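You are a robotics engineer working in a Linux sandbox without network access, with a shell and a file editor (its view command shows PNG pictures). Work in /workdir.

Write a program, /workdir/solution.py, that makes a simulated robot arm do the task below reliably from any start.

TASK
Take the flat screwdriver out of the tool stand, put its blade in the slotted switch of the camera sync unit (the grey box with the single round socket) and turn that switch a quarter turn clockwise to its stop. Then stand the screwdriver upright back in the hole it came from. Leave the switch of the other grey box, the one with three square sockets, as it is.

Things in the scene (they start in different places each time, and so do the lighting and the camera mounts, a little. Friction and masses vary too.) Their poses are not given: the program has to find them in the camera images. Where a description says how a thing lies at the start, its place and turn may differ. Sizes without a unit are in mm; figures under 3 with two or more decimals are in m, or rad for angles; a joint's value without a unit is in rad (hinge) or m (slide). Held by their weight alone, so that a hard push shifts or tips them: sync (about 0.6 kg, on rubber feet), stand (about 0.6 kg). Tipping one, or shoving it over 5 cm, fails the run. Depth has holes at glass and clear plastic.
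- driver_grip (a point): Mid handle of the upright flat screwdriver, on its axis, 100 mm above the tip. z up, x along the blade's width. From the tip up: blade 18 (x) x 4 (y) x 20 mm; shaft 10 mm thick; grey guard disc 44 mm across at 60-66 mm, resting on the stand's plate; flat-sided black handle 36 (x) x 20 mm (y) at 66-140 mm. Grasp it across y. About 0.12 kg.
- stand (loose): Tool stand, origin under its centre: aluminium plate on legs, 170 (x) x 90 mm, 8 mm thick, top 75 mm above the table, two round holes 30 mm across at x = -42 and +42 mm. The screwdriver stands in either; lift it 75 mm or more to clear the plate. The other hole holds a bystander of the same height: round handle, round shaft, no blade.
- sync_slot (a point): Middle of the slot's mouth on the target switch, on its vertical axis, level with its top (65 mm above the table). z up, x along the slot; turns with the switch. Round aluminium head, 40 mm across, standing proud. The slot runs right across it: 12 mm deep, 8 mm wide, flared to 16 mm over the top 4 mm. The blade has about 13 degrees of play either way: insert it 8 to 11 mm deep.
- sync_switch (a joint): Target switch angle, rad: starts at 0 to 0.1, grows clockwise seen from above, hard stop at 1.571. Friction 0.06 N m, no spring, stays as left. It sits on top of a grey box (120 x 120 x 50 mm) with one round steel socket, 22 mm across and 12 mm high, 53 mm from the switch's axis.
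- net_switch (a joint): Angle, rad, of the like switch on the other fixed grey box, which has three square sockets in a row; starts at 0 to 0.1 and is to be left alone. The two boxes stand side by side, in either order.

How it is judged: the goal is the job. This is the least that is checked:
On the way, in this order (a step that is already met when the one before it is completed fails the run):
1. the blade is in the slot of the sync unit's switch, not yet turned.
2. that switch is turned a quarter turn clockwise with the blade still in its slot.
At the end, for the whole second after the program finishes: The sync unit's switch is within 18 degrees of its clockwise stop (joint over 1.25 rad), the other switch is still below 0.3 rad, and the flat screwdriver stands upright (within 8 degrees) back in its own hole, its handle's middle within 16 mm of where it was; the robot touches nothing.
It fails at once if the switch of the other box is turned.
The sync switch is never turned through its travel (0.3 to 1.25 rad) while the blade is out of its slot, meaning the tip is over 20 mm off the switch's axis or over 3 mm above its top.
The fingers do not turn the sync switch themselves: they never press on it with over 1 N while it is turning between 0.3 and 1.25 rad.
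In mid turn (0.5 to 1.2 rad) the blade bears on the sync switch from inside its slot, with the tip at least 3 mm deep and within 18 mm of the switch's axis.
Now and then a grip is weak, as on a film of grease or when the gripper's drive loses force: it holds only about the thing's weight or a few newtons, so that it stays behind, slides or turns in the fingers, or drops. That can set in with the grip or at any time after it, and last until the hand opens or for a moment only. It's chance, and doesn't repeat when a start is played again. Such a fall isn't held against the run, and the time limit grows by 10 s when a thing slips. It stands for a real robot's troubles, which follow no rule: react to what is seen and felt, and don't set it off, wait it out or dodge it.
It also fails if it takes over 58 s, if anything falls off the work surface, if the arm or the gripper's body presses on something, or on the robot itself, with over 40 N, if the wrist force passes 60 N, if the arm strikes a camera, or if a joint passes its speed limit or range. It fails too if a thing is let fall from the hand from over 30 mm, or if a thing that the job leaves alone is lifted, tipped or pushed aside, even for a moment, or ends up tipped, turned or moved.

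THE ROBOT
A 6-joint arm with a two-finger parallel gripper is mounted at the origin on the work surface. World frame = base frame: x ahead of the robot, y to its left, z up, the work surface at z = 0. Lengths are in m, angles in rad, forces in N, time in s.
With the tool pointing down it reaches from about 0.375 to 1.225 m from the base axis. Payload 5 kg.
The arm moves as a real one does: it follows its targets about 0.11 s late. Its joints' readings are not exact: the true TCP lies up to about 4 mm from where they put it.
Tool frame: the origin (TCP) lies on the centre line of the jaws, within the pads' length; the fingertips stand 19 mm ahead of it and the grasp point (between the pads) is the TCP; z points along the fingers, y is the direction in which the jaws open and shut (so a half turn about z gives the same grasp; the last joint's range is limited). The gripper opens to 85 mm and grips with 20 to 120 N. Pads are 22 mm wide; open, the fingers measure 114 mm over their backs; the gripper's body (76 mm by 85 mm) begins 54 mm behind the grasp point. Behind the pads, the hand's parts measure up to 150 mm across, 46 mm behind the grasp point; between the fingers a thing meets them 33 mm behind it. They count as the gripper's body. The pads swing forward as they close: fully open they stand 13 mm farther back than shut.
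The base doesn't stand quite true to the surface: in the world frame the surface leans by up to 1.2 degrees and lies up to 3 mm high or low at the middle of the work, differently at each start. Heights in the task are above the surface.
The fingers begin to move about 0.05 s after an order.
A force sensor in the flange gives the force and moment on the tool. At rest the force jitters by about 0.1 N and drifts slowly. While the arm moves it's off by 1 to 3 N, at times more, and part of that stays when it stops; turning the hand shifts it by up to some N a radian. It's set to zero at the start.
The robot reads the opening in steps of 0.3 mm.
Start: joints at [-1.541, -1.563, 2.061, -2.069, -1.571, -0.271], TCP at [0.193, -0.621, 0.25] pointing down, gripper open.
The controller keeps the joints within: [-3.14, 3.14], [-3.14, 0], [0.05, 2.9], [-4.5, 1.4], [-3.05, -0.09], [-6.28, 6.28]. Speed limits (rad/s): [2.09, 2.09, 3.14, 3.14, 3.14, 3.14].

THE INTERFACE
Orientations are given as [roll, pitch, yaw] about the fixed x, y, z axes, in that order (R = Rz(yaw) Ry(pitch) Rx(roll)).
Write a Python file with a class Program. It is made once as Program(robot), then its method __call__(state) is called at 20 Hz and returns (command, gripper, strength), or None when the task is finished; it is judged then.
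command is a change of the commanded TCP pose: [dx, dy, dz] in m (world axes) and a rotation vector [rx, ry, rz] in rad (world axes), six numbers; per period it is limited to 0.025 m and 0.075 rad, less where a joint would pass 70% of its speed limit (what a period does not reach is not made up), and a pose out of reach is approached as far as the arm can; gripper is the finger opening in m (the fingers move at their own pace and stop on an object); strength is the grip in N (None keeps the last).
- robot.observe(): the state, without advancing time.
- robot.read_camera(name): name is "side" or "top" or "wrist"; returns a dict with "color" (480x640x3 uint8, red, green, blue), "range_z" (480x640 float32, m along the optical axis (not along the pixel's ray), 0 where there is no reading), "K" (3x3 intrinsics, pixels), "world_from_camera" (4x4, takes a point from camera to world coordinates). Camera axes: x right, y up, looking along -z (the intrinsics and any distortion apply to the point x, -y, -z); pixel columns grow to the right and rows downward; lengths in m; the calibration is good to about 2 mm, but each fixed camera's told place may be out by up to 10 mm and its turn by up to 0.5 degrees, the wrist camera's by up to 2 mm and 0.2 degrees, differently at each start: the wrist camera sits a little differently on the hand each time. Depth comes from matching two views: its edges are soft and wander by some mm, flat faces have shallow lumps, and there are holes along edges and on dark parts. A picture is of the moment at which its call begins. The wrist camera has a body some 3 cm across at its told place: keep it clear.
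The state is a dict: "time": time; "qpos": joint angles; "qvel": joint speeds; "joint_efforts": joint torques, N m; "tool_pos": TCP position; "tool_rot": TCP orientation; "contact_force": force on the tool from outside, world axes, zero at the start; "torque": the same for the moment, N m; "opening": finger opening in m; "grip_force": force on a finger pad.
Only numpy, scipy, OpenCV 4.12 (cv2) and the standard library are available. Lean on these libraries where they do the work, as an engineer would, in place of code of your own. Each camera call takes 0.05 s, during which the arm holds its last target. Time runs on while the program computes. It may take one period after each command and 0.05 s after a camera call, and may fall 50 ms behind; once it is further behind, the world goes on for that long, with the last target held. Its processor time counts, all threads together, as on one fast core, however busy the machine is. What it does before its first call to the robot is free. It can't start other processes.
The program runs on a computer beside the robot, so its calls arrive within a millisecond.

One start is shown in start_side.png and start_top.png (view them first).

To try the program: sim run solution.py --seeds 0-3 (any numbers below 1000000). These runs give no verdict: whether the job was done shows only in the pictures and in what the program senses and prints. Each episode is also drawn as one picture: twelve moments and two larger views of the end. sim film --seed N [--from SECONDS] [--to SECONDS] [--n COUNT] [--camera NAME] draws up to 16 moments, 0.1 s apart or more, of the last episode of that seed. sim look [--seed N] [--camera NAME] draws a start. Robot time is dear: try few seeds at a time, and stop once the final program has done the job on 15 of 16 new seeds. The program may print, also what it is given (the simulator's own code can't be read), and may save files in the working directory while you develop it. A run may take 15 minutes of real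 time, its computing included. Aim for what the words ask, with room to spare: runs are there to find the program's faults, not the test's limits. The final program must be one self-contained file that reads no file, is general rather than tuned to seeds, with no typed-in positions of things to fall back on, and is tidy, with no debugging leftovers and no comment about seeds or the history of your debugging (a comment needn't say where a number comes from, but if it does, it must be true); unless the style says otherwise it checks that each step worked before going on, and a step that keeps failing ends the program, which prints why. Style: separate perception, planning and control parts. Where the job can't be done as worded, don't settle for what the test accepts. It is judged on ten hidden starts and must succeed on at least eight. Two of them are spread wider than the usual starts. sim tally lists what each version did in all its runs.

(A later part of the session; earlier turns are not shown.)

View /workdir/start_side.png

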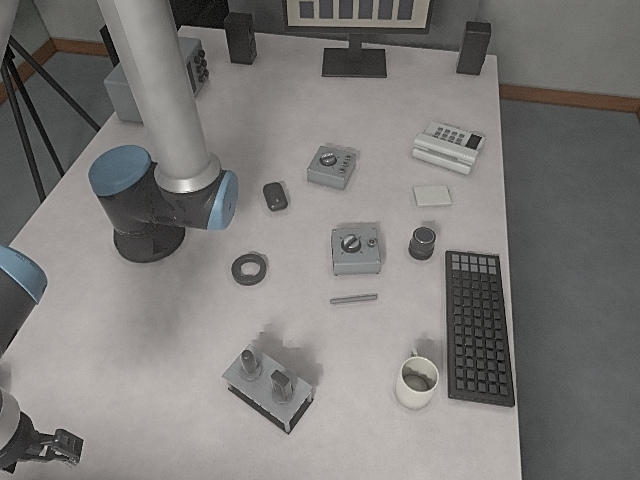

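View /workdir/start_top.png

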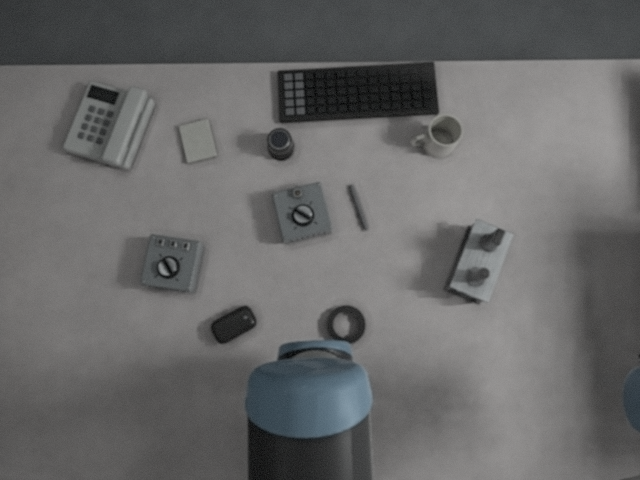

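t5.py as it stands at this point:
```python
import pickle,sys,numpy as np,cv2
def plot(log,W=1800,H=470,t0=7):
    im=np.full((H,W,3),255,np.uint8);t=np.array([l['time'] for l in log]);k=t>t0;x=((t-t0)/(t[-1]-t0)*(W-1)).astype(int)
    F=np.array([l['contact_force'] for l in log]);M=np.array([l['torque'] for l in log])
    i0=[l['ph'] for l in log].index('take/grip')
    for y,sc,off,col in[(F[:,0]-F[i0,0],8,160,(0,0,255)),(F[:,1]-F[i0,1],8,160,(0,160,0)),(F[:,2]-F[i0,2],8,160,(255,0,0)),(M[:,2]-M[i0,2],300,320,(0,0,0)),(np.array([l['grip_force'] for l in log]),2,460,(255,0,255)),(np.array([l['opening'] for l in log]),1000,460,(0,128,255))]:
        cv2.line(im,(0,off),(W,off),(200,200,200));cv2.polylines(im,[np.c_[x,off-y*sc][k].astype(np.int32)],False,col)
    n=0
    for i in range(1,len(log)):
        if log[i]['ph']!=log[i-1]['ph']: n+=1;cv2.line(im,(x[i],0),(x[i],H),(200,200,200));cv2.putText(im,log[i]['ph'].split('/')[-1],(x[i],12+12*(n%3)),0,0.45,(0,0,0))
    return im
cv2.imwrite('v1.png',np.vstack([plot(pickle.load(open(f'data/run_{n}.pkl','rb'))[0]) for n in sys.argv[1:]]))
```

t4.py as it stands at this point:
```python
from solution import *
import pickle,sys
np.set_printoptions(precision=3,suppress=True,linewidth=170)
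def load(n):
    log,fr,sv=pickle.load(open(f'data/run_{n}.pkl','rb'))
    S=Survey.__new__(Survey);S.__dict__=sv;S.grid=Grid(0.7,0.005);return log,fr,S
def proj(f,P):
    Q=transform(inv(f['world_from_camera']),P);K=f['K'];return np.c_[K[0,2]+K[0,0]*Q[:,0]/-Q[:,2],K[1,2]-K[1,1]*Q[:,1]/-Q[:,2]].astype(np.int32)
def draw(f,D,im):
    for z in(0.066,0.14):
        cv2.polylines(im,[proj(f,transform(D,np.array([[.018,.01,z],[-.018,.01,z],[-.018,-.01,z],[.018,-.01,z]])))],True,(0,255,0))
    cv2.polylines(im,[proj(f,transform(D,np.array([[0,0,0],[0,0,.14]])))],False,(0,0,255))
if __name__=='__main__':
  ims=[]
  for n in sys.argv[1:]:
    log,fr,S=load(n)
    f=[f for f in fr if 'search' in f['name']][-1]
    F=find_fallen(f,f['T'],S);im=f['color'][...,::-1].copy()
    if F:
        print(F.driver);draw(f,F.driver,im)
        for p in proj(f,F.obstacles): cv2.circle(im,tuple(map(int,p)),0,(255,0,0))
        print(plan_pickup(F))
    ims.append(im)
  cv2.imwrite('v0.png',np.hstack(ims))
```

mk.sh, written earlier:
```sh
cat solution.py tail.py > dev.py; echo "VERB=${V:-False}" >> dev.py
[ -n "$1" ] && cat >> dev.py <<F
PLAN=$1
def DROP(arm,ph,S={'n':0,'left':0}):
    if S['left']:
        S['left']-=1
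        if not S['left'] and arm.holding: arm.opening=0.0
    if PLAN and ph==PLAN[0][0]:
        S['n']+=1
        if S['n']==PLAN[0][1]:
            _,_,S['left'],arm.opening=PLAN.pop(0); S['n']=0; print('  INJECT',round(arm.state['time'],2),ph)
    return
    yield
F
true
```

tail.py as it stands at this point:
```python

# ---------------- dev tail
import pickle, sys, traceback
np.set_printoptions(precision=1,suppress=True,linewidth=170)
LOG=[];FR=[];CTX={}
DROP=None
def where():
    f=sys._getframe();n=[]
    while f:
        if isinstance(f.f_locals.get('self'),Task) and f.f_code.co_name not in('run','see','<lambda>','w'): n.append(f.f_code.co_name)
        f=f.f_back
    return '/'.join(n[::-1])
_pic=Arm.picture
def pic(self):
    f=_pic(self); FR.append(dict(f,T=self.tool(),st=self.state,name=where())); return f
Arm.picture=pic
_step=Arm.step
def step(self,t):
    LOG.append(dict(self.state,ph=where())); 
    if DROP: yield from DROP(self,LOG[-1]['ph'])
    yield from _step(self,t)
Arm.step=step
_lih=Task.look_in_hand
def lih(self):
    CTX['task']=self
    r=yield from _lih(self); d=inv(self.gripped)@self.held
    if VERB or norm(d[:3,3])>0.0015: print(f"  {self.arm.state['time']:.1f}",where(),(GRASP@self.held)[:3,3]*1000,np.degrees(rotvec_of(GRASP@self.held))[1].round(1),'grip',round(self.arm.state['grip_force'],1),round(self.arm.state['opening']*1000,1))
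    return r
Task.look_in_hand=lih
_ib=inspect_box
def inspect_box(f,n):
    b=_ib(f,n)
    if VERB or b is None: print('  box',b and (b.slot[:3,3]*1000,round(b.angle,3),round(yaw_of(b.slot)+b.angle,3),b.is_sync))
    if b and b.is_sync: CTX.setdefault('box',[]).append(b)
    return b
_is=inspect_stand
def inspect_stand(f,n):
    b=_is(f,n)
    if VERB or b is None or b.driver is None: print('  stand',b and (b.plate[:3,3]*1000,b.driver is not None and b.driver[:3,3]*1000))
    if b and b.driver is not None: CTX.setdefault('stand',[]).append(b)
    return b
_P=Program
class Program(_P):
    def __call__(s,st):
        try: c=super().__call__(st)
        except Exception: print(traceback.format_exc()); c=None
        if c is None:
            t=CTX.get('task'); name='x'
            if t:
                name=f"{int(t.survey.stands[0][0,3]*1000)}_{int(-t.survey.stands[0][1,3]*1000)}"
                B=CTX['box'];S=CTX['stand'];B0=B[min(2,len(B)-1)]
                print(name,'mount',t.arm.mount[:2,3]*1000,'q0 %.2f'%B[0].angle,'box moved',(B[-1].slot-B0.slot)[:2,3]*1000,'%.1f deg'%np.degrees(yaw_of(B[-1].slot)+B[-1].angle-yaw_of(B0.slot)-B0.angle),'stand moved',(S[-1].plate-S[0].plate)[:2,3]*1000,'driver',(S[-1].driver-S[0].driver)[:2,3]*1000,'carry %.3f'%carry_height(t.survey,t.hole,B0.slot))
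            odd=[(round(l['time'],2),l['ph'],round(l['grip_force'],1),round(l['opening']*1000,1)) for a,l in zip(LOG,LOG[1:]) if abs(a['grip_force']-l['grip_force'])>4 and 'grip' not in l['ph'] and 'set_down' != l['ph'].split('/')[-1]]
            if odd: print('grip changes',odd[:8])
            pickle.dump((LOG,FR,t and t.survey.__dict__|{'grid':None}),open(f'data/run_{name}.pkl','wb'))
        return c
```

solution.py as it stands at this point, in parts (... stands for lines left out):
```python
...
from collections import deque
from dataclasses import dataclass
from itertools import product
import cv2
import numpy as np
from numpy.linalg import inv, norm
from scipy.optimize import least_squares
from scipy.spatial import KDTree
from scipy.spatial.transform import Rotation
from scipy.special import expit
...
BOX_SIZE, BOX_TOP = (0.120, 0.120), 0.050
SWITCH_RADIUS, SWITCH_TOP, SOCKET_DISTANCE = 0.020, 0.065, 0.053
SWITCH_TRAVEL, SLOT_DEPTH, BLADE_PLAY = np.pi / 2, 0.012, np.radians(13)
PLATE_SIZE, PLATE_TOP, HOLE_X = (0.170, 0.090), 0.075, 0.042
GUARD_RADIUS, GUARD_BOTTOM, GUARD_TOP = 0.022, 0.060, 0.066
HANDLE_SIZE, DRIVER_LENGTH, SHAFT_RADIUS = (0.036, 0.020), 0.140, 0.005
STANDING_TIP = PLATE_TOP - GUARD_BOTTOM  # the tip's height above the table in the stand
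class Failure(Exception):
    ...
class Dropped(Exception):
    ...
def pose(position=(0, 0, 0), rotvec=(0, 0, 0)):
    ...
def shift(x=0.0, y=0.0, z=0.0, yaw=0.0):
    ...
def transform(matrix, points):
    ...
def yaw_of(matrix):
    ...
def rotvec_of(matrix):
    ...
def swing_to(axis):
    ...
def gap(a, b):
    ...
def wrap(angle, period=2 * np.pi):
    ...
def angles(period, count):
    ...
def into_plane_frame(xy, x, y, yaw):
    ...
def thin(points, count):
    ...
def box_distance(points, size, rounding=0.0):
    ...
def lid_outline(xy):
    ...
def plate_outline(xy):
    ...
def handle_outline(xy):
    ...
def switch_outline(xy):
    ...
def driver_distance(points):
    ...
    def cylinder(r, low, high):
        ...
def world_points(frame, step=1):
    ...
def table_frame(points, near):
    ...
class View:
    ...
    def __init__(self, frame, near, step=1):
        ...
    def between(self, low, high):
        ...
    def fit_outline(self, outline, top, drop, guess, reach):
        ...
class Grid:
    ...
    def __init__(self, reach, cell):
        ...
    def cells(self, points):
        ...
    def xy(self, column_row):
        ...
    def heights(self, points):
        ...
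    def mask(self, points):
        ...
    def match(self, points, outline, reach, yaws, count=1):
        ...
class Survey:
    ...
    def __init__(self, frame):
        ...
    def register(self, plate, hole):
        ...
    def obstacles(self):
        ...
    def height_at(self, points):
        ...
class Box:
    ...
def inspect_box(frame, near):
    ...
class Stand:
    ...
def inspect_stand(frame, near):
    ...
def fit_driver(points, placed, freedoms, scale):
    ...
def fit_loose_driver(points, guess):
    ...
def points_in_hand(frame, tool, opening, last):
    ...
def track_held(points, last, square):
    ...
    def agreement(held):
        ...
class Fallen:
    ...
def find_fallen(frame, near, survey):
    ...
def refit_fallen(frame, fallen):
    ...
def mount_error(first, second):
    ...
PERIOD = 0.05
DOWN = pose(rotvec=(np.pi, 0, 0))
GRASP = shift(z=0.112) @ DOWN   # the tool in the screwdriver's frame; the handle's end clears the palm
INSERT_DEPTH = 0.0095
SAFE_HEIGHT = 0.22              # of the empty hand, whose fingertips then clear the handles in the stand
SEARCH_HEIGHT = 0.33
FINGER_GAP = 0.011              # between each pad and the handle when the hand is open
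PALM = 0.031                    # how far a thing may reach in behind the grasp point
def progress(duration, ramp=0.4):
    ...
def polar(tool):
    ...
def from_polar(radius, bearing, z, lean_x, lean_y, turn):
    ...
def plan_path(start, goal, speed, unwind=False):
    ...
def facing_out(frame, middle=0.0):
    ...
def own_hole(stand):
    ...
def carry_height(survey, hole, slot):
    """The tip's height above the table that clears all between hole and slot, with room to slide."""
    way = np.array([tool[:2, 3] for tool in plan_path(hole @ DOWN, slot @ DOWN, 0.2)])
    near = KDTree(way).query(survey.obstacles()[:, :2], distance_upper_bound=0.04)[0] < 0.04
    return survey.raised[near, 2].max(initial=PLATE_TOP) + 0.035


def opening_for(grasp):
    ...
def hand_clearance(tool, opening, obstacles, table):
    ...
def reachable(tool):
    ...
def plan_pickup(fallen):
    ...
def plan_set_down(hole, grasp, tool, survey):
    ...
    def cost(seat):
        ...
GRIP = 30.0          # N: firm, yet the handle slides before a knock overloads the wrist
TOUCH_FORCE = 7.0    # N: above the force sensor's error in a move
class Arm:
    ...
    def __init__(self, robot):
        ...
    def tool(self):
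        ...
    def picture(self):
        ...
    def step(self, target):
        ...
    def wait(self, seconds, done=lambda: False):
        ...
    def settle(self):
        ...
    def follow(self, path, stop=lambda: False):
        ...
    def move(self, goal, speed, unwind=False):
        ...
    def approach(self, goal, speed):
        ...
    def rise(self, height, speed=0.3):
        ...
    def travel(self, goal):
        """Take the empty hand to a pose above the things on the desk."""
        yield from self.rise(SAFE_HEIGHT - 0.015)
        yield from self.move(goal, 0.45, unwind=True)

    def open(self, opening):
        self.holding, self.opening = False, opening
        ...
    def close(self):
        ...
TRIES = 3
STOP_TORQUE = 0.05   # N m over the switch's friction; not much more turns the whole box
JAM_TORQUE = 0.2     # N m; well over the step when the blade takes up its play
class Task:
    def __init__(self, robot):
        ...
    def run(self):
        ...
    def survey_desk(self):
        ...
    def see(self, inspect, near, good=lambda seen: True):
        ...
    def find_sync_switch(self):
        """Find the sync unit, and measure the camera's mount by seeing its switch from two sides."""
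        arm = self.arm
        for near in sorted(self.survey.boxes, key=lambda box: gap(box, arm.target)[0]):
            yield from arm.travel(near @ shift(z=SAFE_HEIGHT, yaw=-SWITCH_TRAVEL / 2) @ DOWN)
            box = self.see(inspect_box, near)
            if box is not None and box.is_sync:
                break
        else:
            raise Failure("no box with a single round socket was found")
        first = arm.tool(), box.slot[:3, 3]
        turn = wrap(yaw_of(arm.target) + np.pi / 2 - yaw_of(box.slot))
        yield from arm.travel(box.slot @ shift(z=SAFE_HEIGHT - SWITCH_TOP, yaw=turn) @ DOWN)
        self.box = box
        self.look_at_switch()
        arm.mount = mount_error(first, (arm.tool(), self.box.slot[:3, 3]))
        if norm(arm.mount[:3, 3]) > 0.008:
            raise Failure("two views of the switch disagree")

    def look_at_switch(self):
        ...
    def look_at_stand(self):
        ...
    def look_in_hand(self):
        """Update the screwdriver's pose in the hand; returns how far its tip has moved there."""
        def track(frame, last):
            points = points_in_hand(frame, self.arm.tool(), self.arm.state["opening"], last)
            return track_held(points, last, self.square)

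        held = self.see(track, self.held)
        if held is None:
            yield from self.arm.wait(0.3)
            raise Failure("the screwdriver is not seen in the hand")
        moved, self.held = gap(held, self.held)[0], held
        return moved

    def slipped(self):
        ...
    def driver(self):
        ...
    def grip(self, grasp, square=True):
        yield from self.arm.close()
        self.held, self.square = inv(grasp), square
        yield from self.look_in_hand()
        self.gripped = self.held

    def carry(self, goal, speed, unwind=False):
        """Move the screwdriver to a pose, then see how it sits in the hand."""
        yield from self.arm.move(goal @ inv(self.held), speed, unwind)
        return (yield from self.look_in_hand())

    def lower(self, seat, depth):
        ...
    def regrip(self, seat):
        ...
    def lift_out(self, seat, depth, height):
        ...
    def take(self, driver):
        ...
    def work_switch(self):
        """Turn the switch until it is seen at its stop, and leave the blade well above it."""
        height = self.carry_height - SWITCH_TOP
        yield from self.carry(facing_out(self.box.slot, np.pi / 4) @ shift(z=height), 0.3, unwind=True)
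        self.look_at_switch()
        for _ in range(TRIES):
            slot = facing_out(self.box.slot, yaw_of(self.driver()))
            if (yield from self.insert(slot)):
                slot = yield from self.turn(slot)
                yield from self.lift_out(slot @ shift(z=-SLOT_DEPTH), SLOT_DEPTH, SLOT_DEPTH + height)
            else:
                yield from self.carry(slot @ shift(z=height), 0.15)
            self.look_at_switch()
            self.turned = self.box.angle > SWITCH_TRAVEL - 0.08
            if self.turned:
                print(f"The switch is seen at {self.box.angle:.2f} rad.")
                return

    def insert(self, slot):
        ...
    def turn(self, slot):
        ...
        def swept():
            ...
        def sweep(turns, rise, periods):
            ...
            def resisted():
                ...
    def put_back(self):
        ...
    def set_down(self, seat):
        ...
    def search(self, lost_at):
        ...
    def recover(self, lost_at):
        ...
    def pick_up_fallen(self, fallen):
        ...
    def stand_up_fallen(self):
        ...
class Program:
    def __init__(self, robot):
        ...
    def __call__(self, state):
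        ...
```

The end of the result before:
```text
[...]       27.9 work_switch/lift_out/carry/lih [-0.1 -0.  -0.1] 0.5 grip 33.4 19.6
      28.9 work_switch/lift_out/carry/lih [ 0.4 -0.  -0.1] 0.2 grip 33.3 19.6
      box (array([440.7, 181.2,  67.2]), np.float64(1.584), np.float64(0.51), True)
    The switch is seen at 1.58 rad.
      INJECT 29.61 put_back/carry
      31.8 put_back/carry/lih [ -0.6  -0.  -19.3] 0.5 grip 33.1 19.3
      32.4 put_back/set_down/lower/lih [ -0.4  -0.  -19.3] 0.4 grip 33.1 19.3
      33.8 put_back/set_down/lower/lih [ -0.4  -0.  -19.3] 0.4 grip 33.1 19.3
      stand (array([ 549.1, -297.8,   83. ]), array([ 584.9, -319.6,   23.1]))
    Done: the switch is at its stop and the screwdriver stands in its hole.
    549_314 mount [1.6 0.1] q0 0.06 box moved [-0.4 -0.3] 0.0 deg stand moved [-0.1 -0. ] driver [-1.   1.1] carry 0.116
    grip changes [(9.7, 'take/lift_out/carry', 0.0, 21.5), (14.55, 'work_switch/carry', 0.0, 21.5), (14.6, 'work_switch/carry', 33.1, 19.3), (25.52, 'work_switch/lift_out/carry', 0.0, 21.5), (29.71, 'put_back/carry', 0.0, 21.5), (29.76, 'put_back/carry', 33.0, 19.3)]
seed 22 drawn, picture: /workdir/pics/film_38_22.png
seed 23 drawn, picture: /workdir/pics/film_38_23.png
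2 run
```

```bash
cd /workdir; python3 - <<'E'
s=open('solution.py').read()
def sub(a,b):
    global s
    assert a in s,a
    s=s.replace(a,b)
sub("max(initial=PLATE_TOP) + 0.035","max(initial=PLATE_TOP) + 0.045")
sub('''            raise Failure("two views of the switch disagree")
''','''            raise Failure("two views of the switch disagree")
        self.look_at_switch()
''')
sub('''unwind=True)
        self.look_at_switch()
''','''unwind=True)
        if not self.slipped():  # a screwdriver that has slid down hides the switch
            self.look_at_switch()
''')
sub('''        """Update the screwdriver's pose in the hand; returns how far its tip has moved there."""''','''        """Update the screwdriver's pose in the hand."""''')
sub('''        moved, self.held = gap(held, self.held)[0], held
        return moved
''','''        self.held = held
''')
sub("        return (yield from self.look_in_hand())\n","        yield from self.look_in_hand()\n")
sub('''            yield from self.arm.wait(0.3)
            raise''','''            yield from self.arm.wait(0.3)  # fingers that have just lost it shut meanwhile
            raise''')
open('solution.py','w').write(s)
E
i=24; for p in "('work_switch/carry',8,5,0.03)" "('work_switch/carry',30,5,0.03)" "('put_back/carry',4,5,0.03)" "('put_back/carry',22,5,0.03)" "('take/lift_out/carry',22,5,0.03)" "('work_switch/lift_out/carry',25,5,0.03)"; do sh mk.sh "[$p]"; sim run dev.py --seeds $i | grep -v -e drawn -e 'grip changes' -e '^1 run' -e printed; i=$((i+1)); done
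```

```text
seed 24: ran (57.79 s, 1.44 s of it while the program computed)
  peaks (forces smoothed over 0.04 s; joint_speed as a share of its limit): {'wrist_N': 32.67, 'joint_speed': 0.49}
      INJECT 13.62 work_switch/carry
    The screwdriver left the fingers; looking for it.
      19.4 recover/pick_up_fallen/grip/lih [91.8 -0.1 64.1] -54.8 grip 33.4 35.1
      34.1 take/grip/lih [-0.9 -0.  -0.2] -0.1 grip 33.0 19.6
    The switch is seen at 1.57 rad.
    Done: the switch is at its stop and the screwdriver stands in its hole.
    475_134 mount [-0.7  1.9] q0 0.11 box moved [-1.2 -0.2] -0.4 deg stand moved [0.2 0.2] driver [-1.4  0.5] carry 0.207
seed 25: stopped at 39.50 s: the force at the wrist passed 60 N (39.5 s, 1.51 s of it while the program computed)
  peaks (forces smoothed over 0.04 s; joint_speed as a share of its limit): {'wrist_N': 67.28, 'joint_speed': 0.58}
      INJECT 12.5 work_switch/carry
    The screwdriver left the fingers; looking for it.
      19.0 recover/pick_up_fallen/grip/lih [72.4  1.3 14.8] -33.1 grip 29.0 37.8
      19.8 recover/stand_up_fallen/carry/lih [57.8  0.4  4.7] -25.2 grip 28.8 37.8
      22.0 recover/stand_up_fallen/carry/lih [57.8  0.1  4.3] -24.7 grip 29.0 38.1
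      24.2 recover/stand_up_fallen/carry/lih [58.2 -0.7  4.1] -24.6 grip 29.1 38.4
      25.6 recover/stand_up_fallen/grip/lih [73.4 -2.9 14.1] -30.0 grip 29.4 38.4
      30.4 recover/stand_up_fallen/carry/lih [73.2  0.4 14.2] -31.2 grip 30.4 38.4
      31.8 recover/stand_up_fallen/set_down/lower/lih [73.6  5.2 14.3] -34.3 grip 30.4 38.4
      32.5 recover/stand_up_fallen/set_down/lower/lih [73.2  0.6 14.1] -30.8 grip 30.4 38.4
      33.2 recover/stand_up_fallen/set_down/lower/lih [73.4 -0.7 14.6] -30.6 grip 30.4 38.4
      34.8 recover/stand_up_fallen/set_down/lower/lih [73.3 -1.3 13.3] -30.1 grip 29.3 38.4
seed 26: ran (24.02 s, 1.23 s of it while the program computed)
  peaks (forces smoothed over 0.04 s; joint_speed as a share of its limit): {'wrist_N': 3.02, 'joint_speed': 0.5}
    The switch is seen at 1.56 rad.
      INJECT 20.84 put_back/carry
    The screwdriver left the fingers; looking for it.
    Stopped: the fallen screwdriver lies where the hand cannot grasp it.
    445_309 mount [2.2 1. ] q0 0.09 box moved [-0.4  0.5] 0.0 deg stand moved [0. 0.] driver [0. 0.] carry 0.124
seed 27: ran (49.38 s, 1.27 s of it while the program computed)
  peaks (forces smoothed over 0.04 s; joint_speed as a share of its limit): {'wrist_N': 17.46, 'joint_speed': 0.43}
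      10.9 take/grip/lih [-1.6 -0.  -0.9] 0.0 grip 34.3 19.6
    The switch is seen at 1.56 rad.
      INJECT 27.2 put_back/carry
    The screwdriver left the fingers; looking for it.
      34.5 recover/pick_up_fallen/grip/lih [74.2  1.8 37.4] -37.9 grip 34.6 35.4
      42.2 recover/stand_up_fallen/set_down/lower/lih [74.4  0.3 37.5] -39.1 grip 34.4 35.4
    Done: the switch is at its stop and the screwdriver stands in its hole.
    460_284 mount [ 0.5 -0.7] q0 0.01 box moved [-2.  -1.2] -0.9 deg stand moved [-0.4 -0. ] driver [-1.4 -0.7] carry 0.202
seed 28: ran (33.14 s, 0.89 s of it while the program computed)
  peaks (forces smoothed over 0.04 s; joint_speed as a share of its limit): {'wrist_N': 3.01, 'joint_speed': 0.55}
      INJECT 9.37 take/lift_out/carry
    The screwdriver left the fingers; looking for it.
    The switch is seen at 1.56 rad.
    Done: the switch is at its stop and the screwdriver stands in its hole.
    665_224 mount [-0.3  1. ] q0 0.02 box moved [ 0.1 -0.1] 0.2 deg stand moved [0.2 0.1] driver [-0.6  0.5] carry 0.126
seed 29: ran (40.87 s, 1.17 s of it while the program computed)
  peaks (forces smoothed over 0.04 s; joint_speed as a share of its limit): {'wrist_N': 10.45, 'joint_speed': 0.43}
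      INJECT 19.88 work_switch/lift_out/carry
      20.1 work_switch/lift_out/carry/lih [ 7.1 -0.  15.6] -1.6 grip 0.0 29.9
    The screwdriver left the fingers; looking for it.
      26.3 recover/pick_up_fallen/grip/lih [96.7 -1.9 80.8] -62.8 grip 33.6 35.1
      34.9 recover/stand_up_fallen/set_down/lower/lih [98.1 -1.6 80.6] -62.6 grip 33.0 35.1
    Done: the switch is at its stop and the screwdriver stands in its hole.
    600_224 mount [1.8 0.2] q0 0.01 box moved [0.1 0.3] 0.2 deg stand moved [-0.1  0. ] driver [-1.6  1.4] carry 0.125
```

```bash
cd /workdir; python3 t5.py 475_134 460_284 600_224; python3 t4.py 445_309 475_134 460_284; for n in 445_309 475_134 460_284 600_224; do cp data/run_$n.pkl data/run_fall$n.pkl; done; sim film --seed 25 --from 33 --to 39.5 --n 12; sim film --seed 25 --from 16 --to 27 --n 12 --camera wrist
```

View /workdir/v1.png

View /workdir/v0.png

```text
[[ 0.953 -0.046 -0.298  0.567]
 [-0.302 -0.139 -0.943 -0.098]
 [ 0.002  0.989 -0.146  0.031]
 [ 0.     0.     0.     1.   ]]
None
[[-0.948 -0.073 -0.31   0.601]
 [ 0.293  0.184 -0.938  0.149]
 [ 0.126 -0.98  -0.153  0.035]
 [ 0.     0.     0.     1.   ]]
[[-0.    -1.    -0.     0.   ]
 [-0.342 -0.     0.94  -0.013]
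 [-0.94   0.    -0.342  0.103]
 [ 0.     0.     0.     1.   ]]
[[ 0.222  0.133  0.966  0.485]
 [ 0.975 -0.056 -0.217 -0.088]
 [ 0.025  0.99  -0.142  0.032]
 [ 0.     0.     0.     1.   ]]
[[ 0.     1.    -0.     0.   ]
 [ 0.643 -0.    -0.766  0.008]
 [-0.766  0.    -0.643  0.105]
 [ 0.     0.     0.     1.   ]]
picture: /workdir/pics/part_1_25.png
picture: /workdir/pics/part_2_25.png
```

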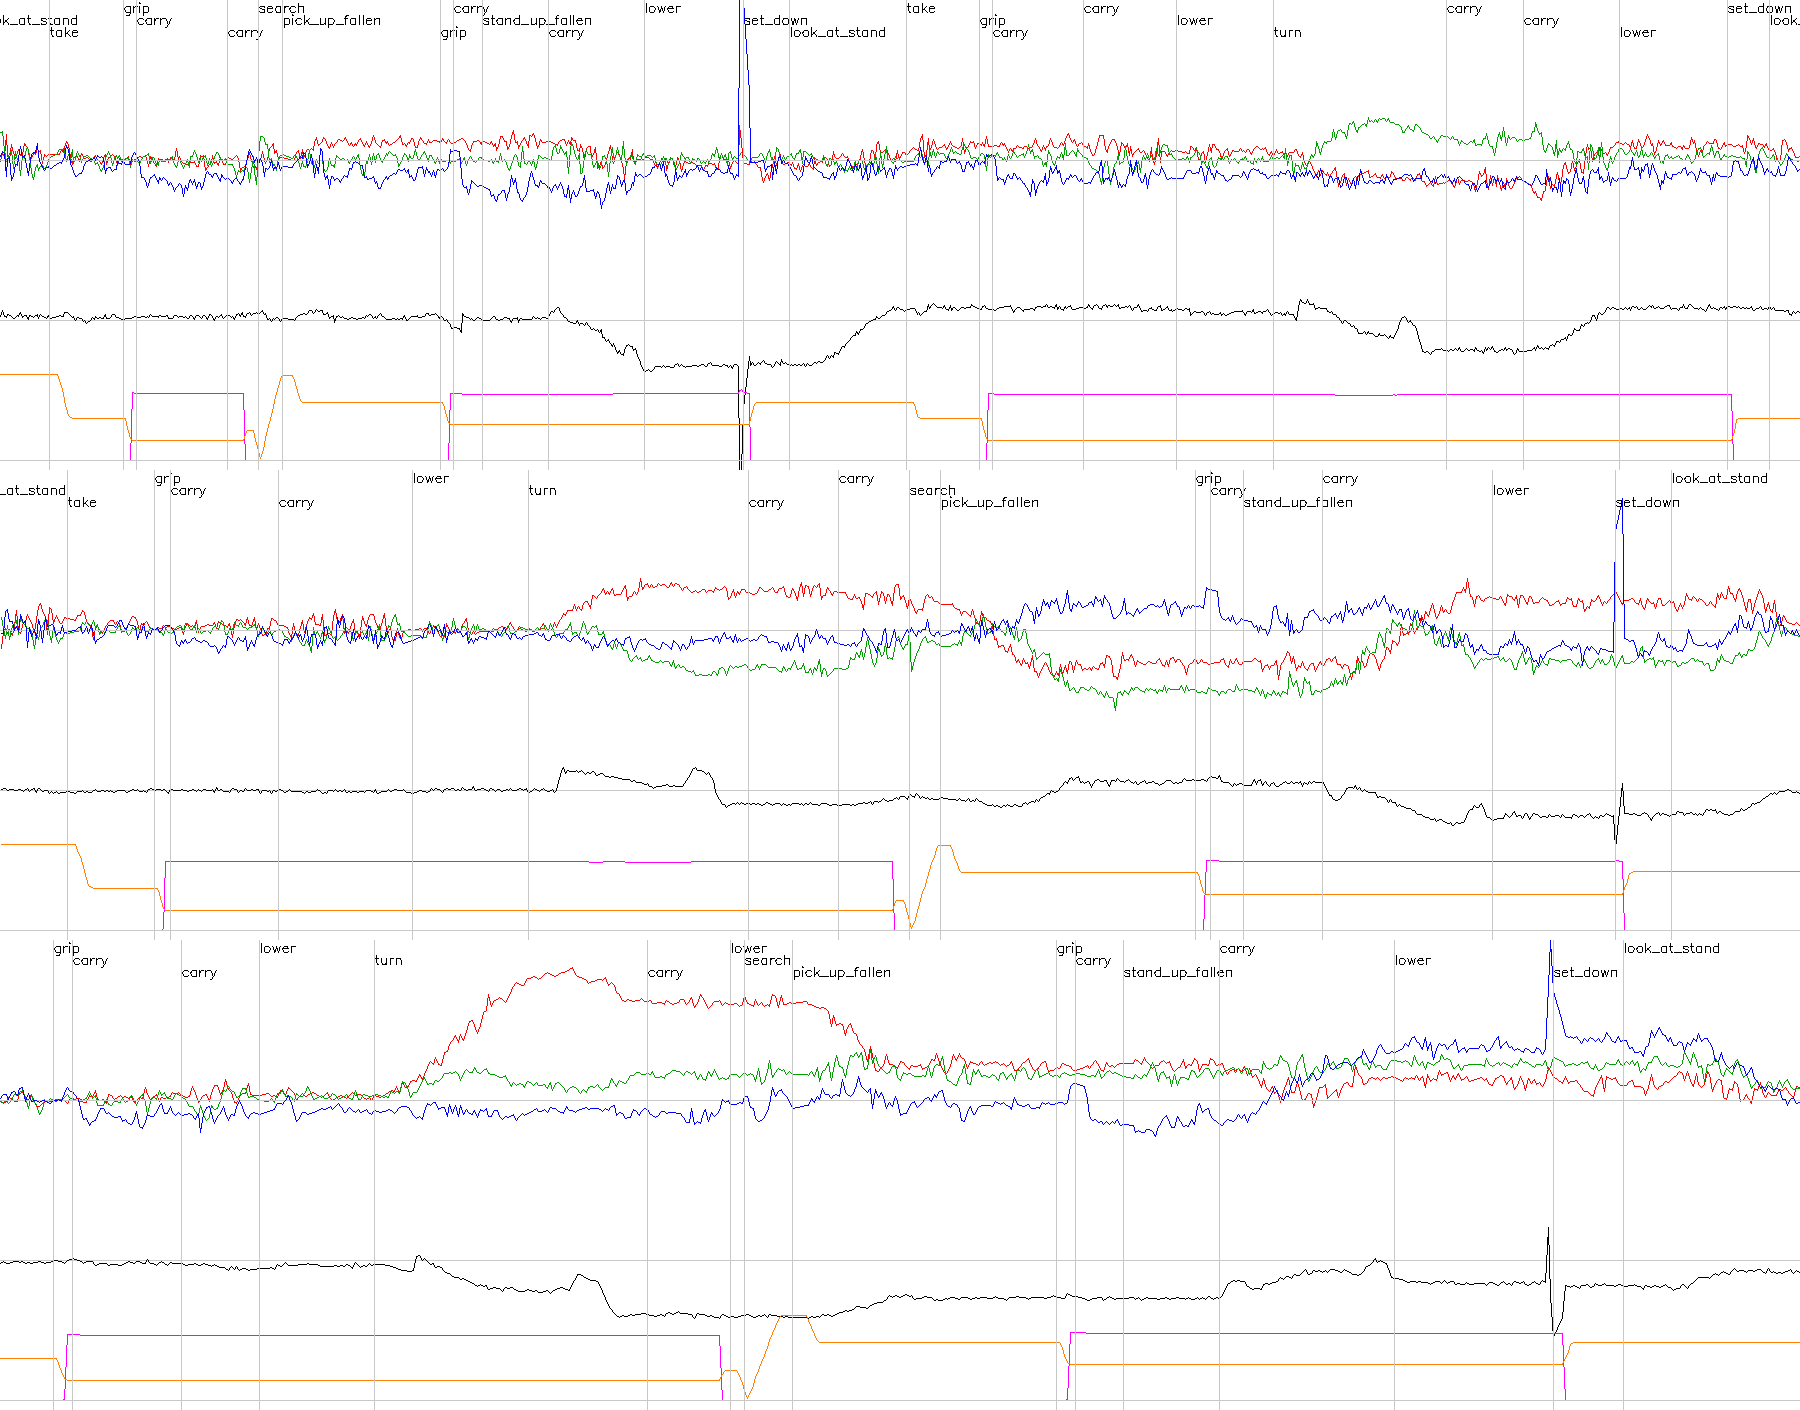

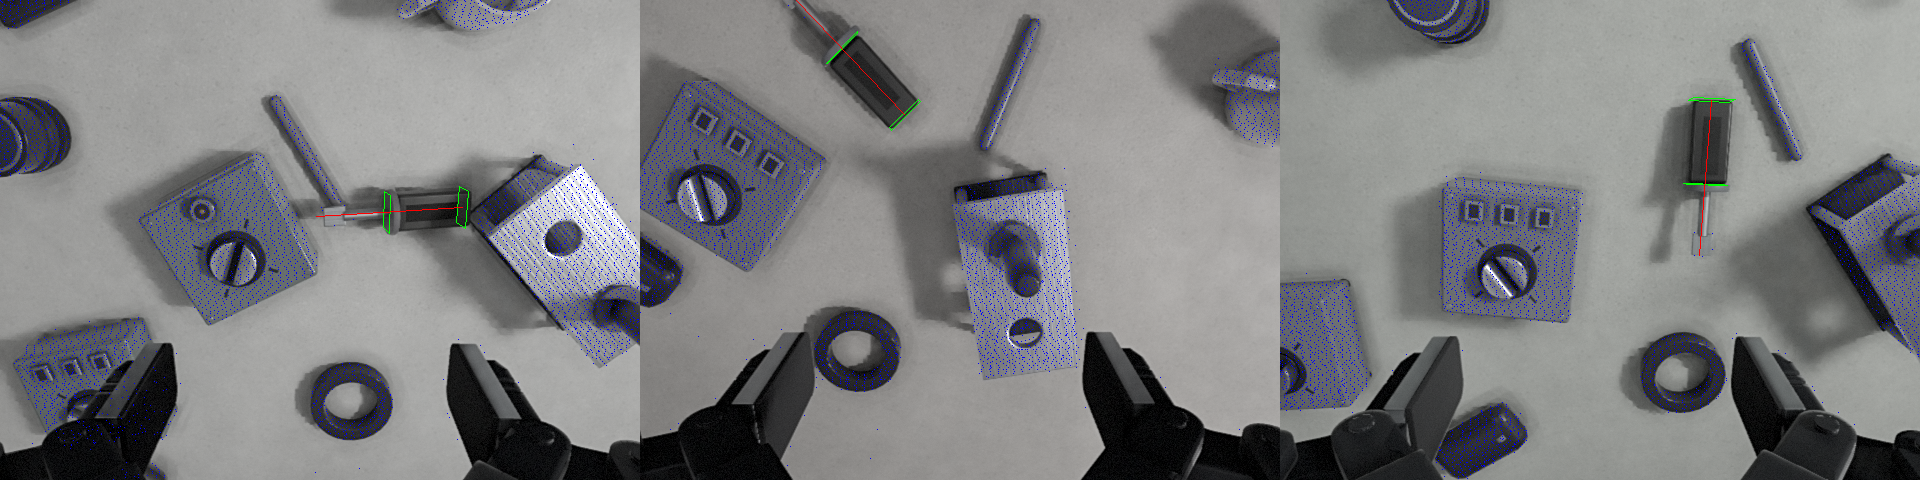

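View /workdir/pics/part_1_25.png

View /workdir/pics/part_2_25.png

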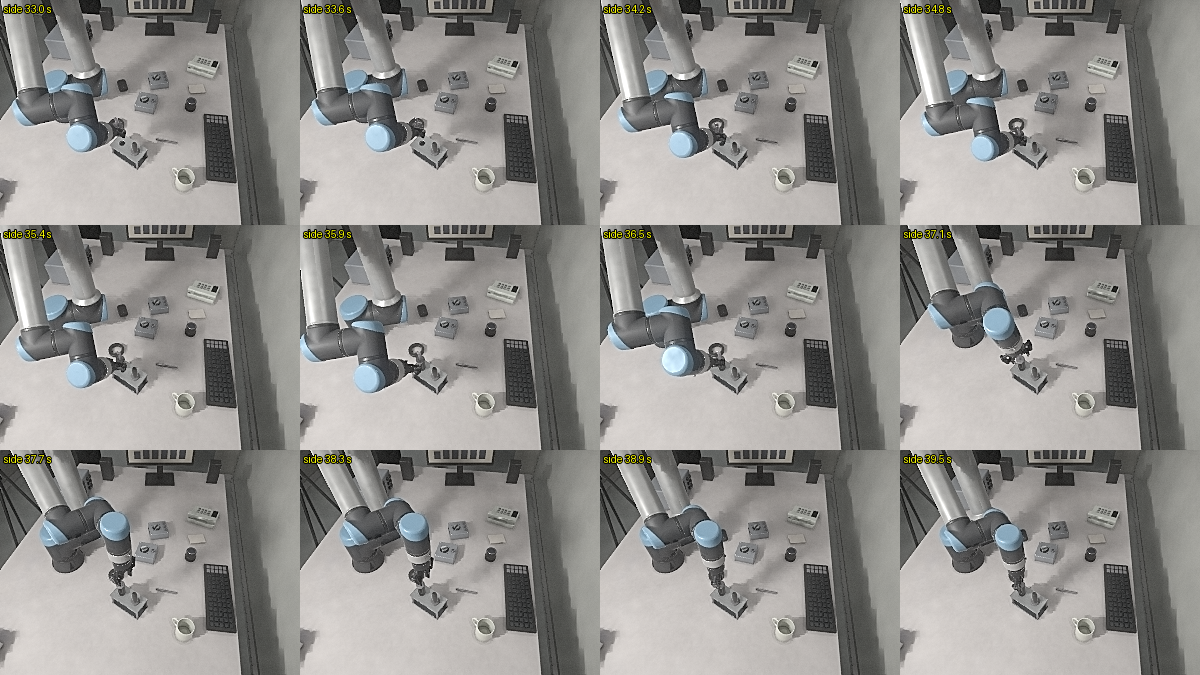

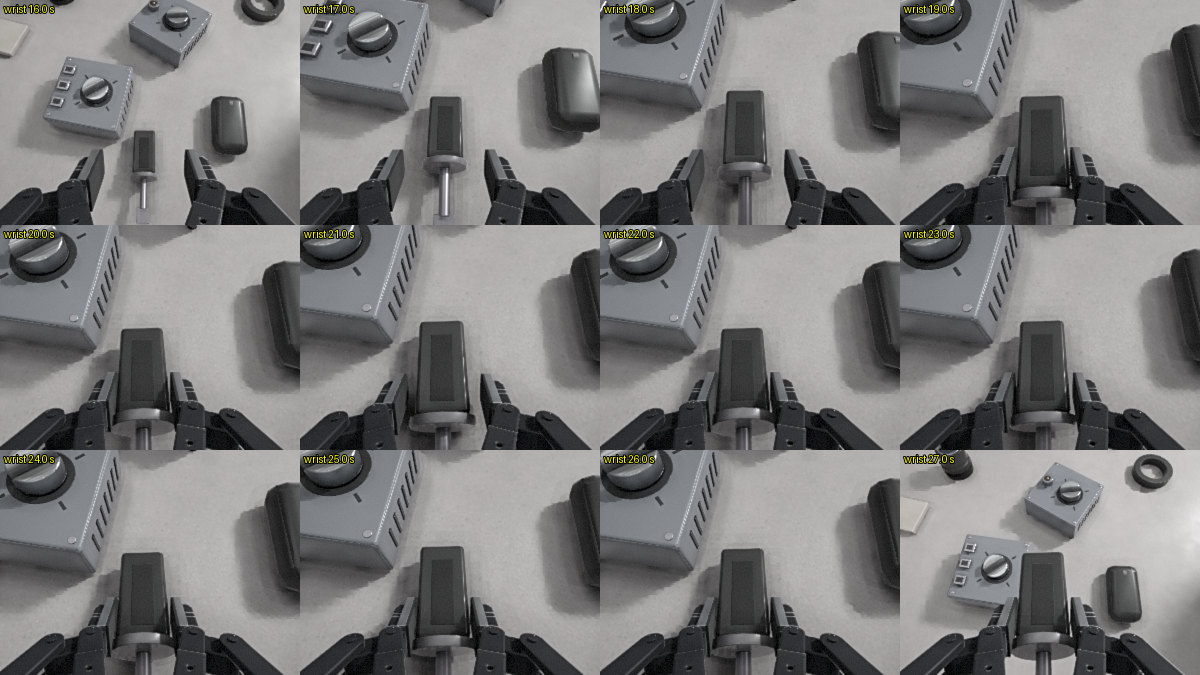

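```bash
cd /workdir; sim film --seed 25 --from 32 --to 39.5 --n 12 --camera wrist; sim film --seed 25 --from 12.3 --to 16 --n 8 --camera wrist
```

View /workdir/pics/part_3_25.png

View /workdir/pics/part_4_25.png

```text
picture: /workdir/pics/part_3_25.png
picture: /workdir/pics/part_4_25.png
```

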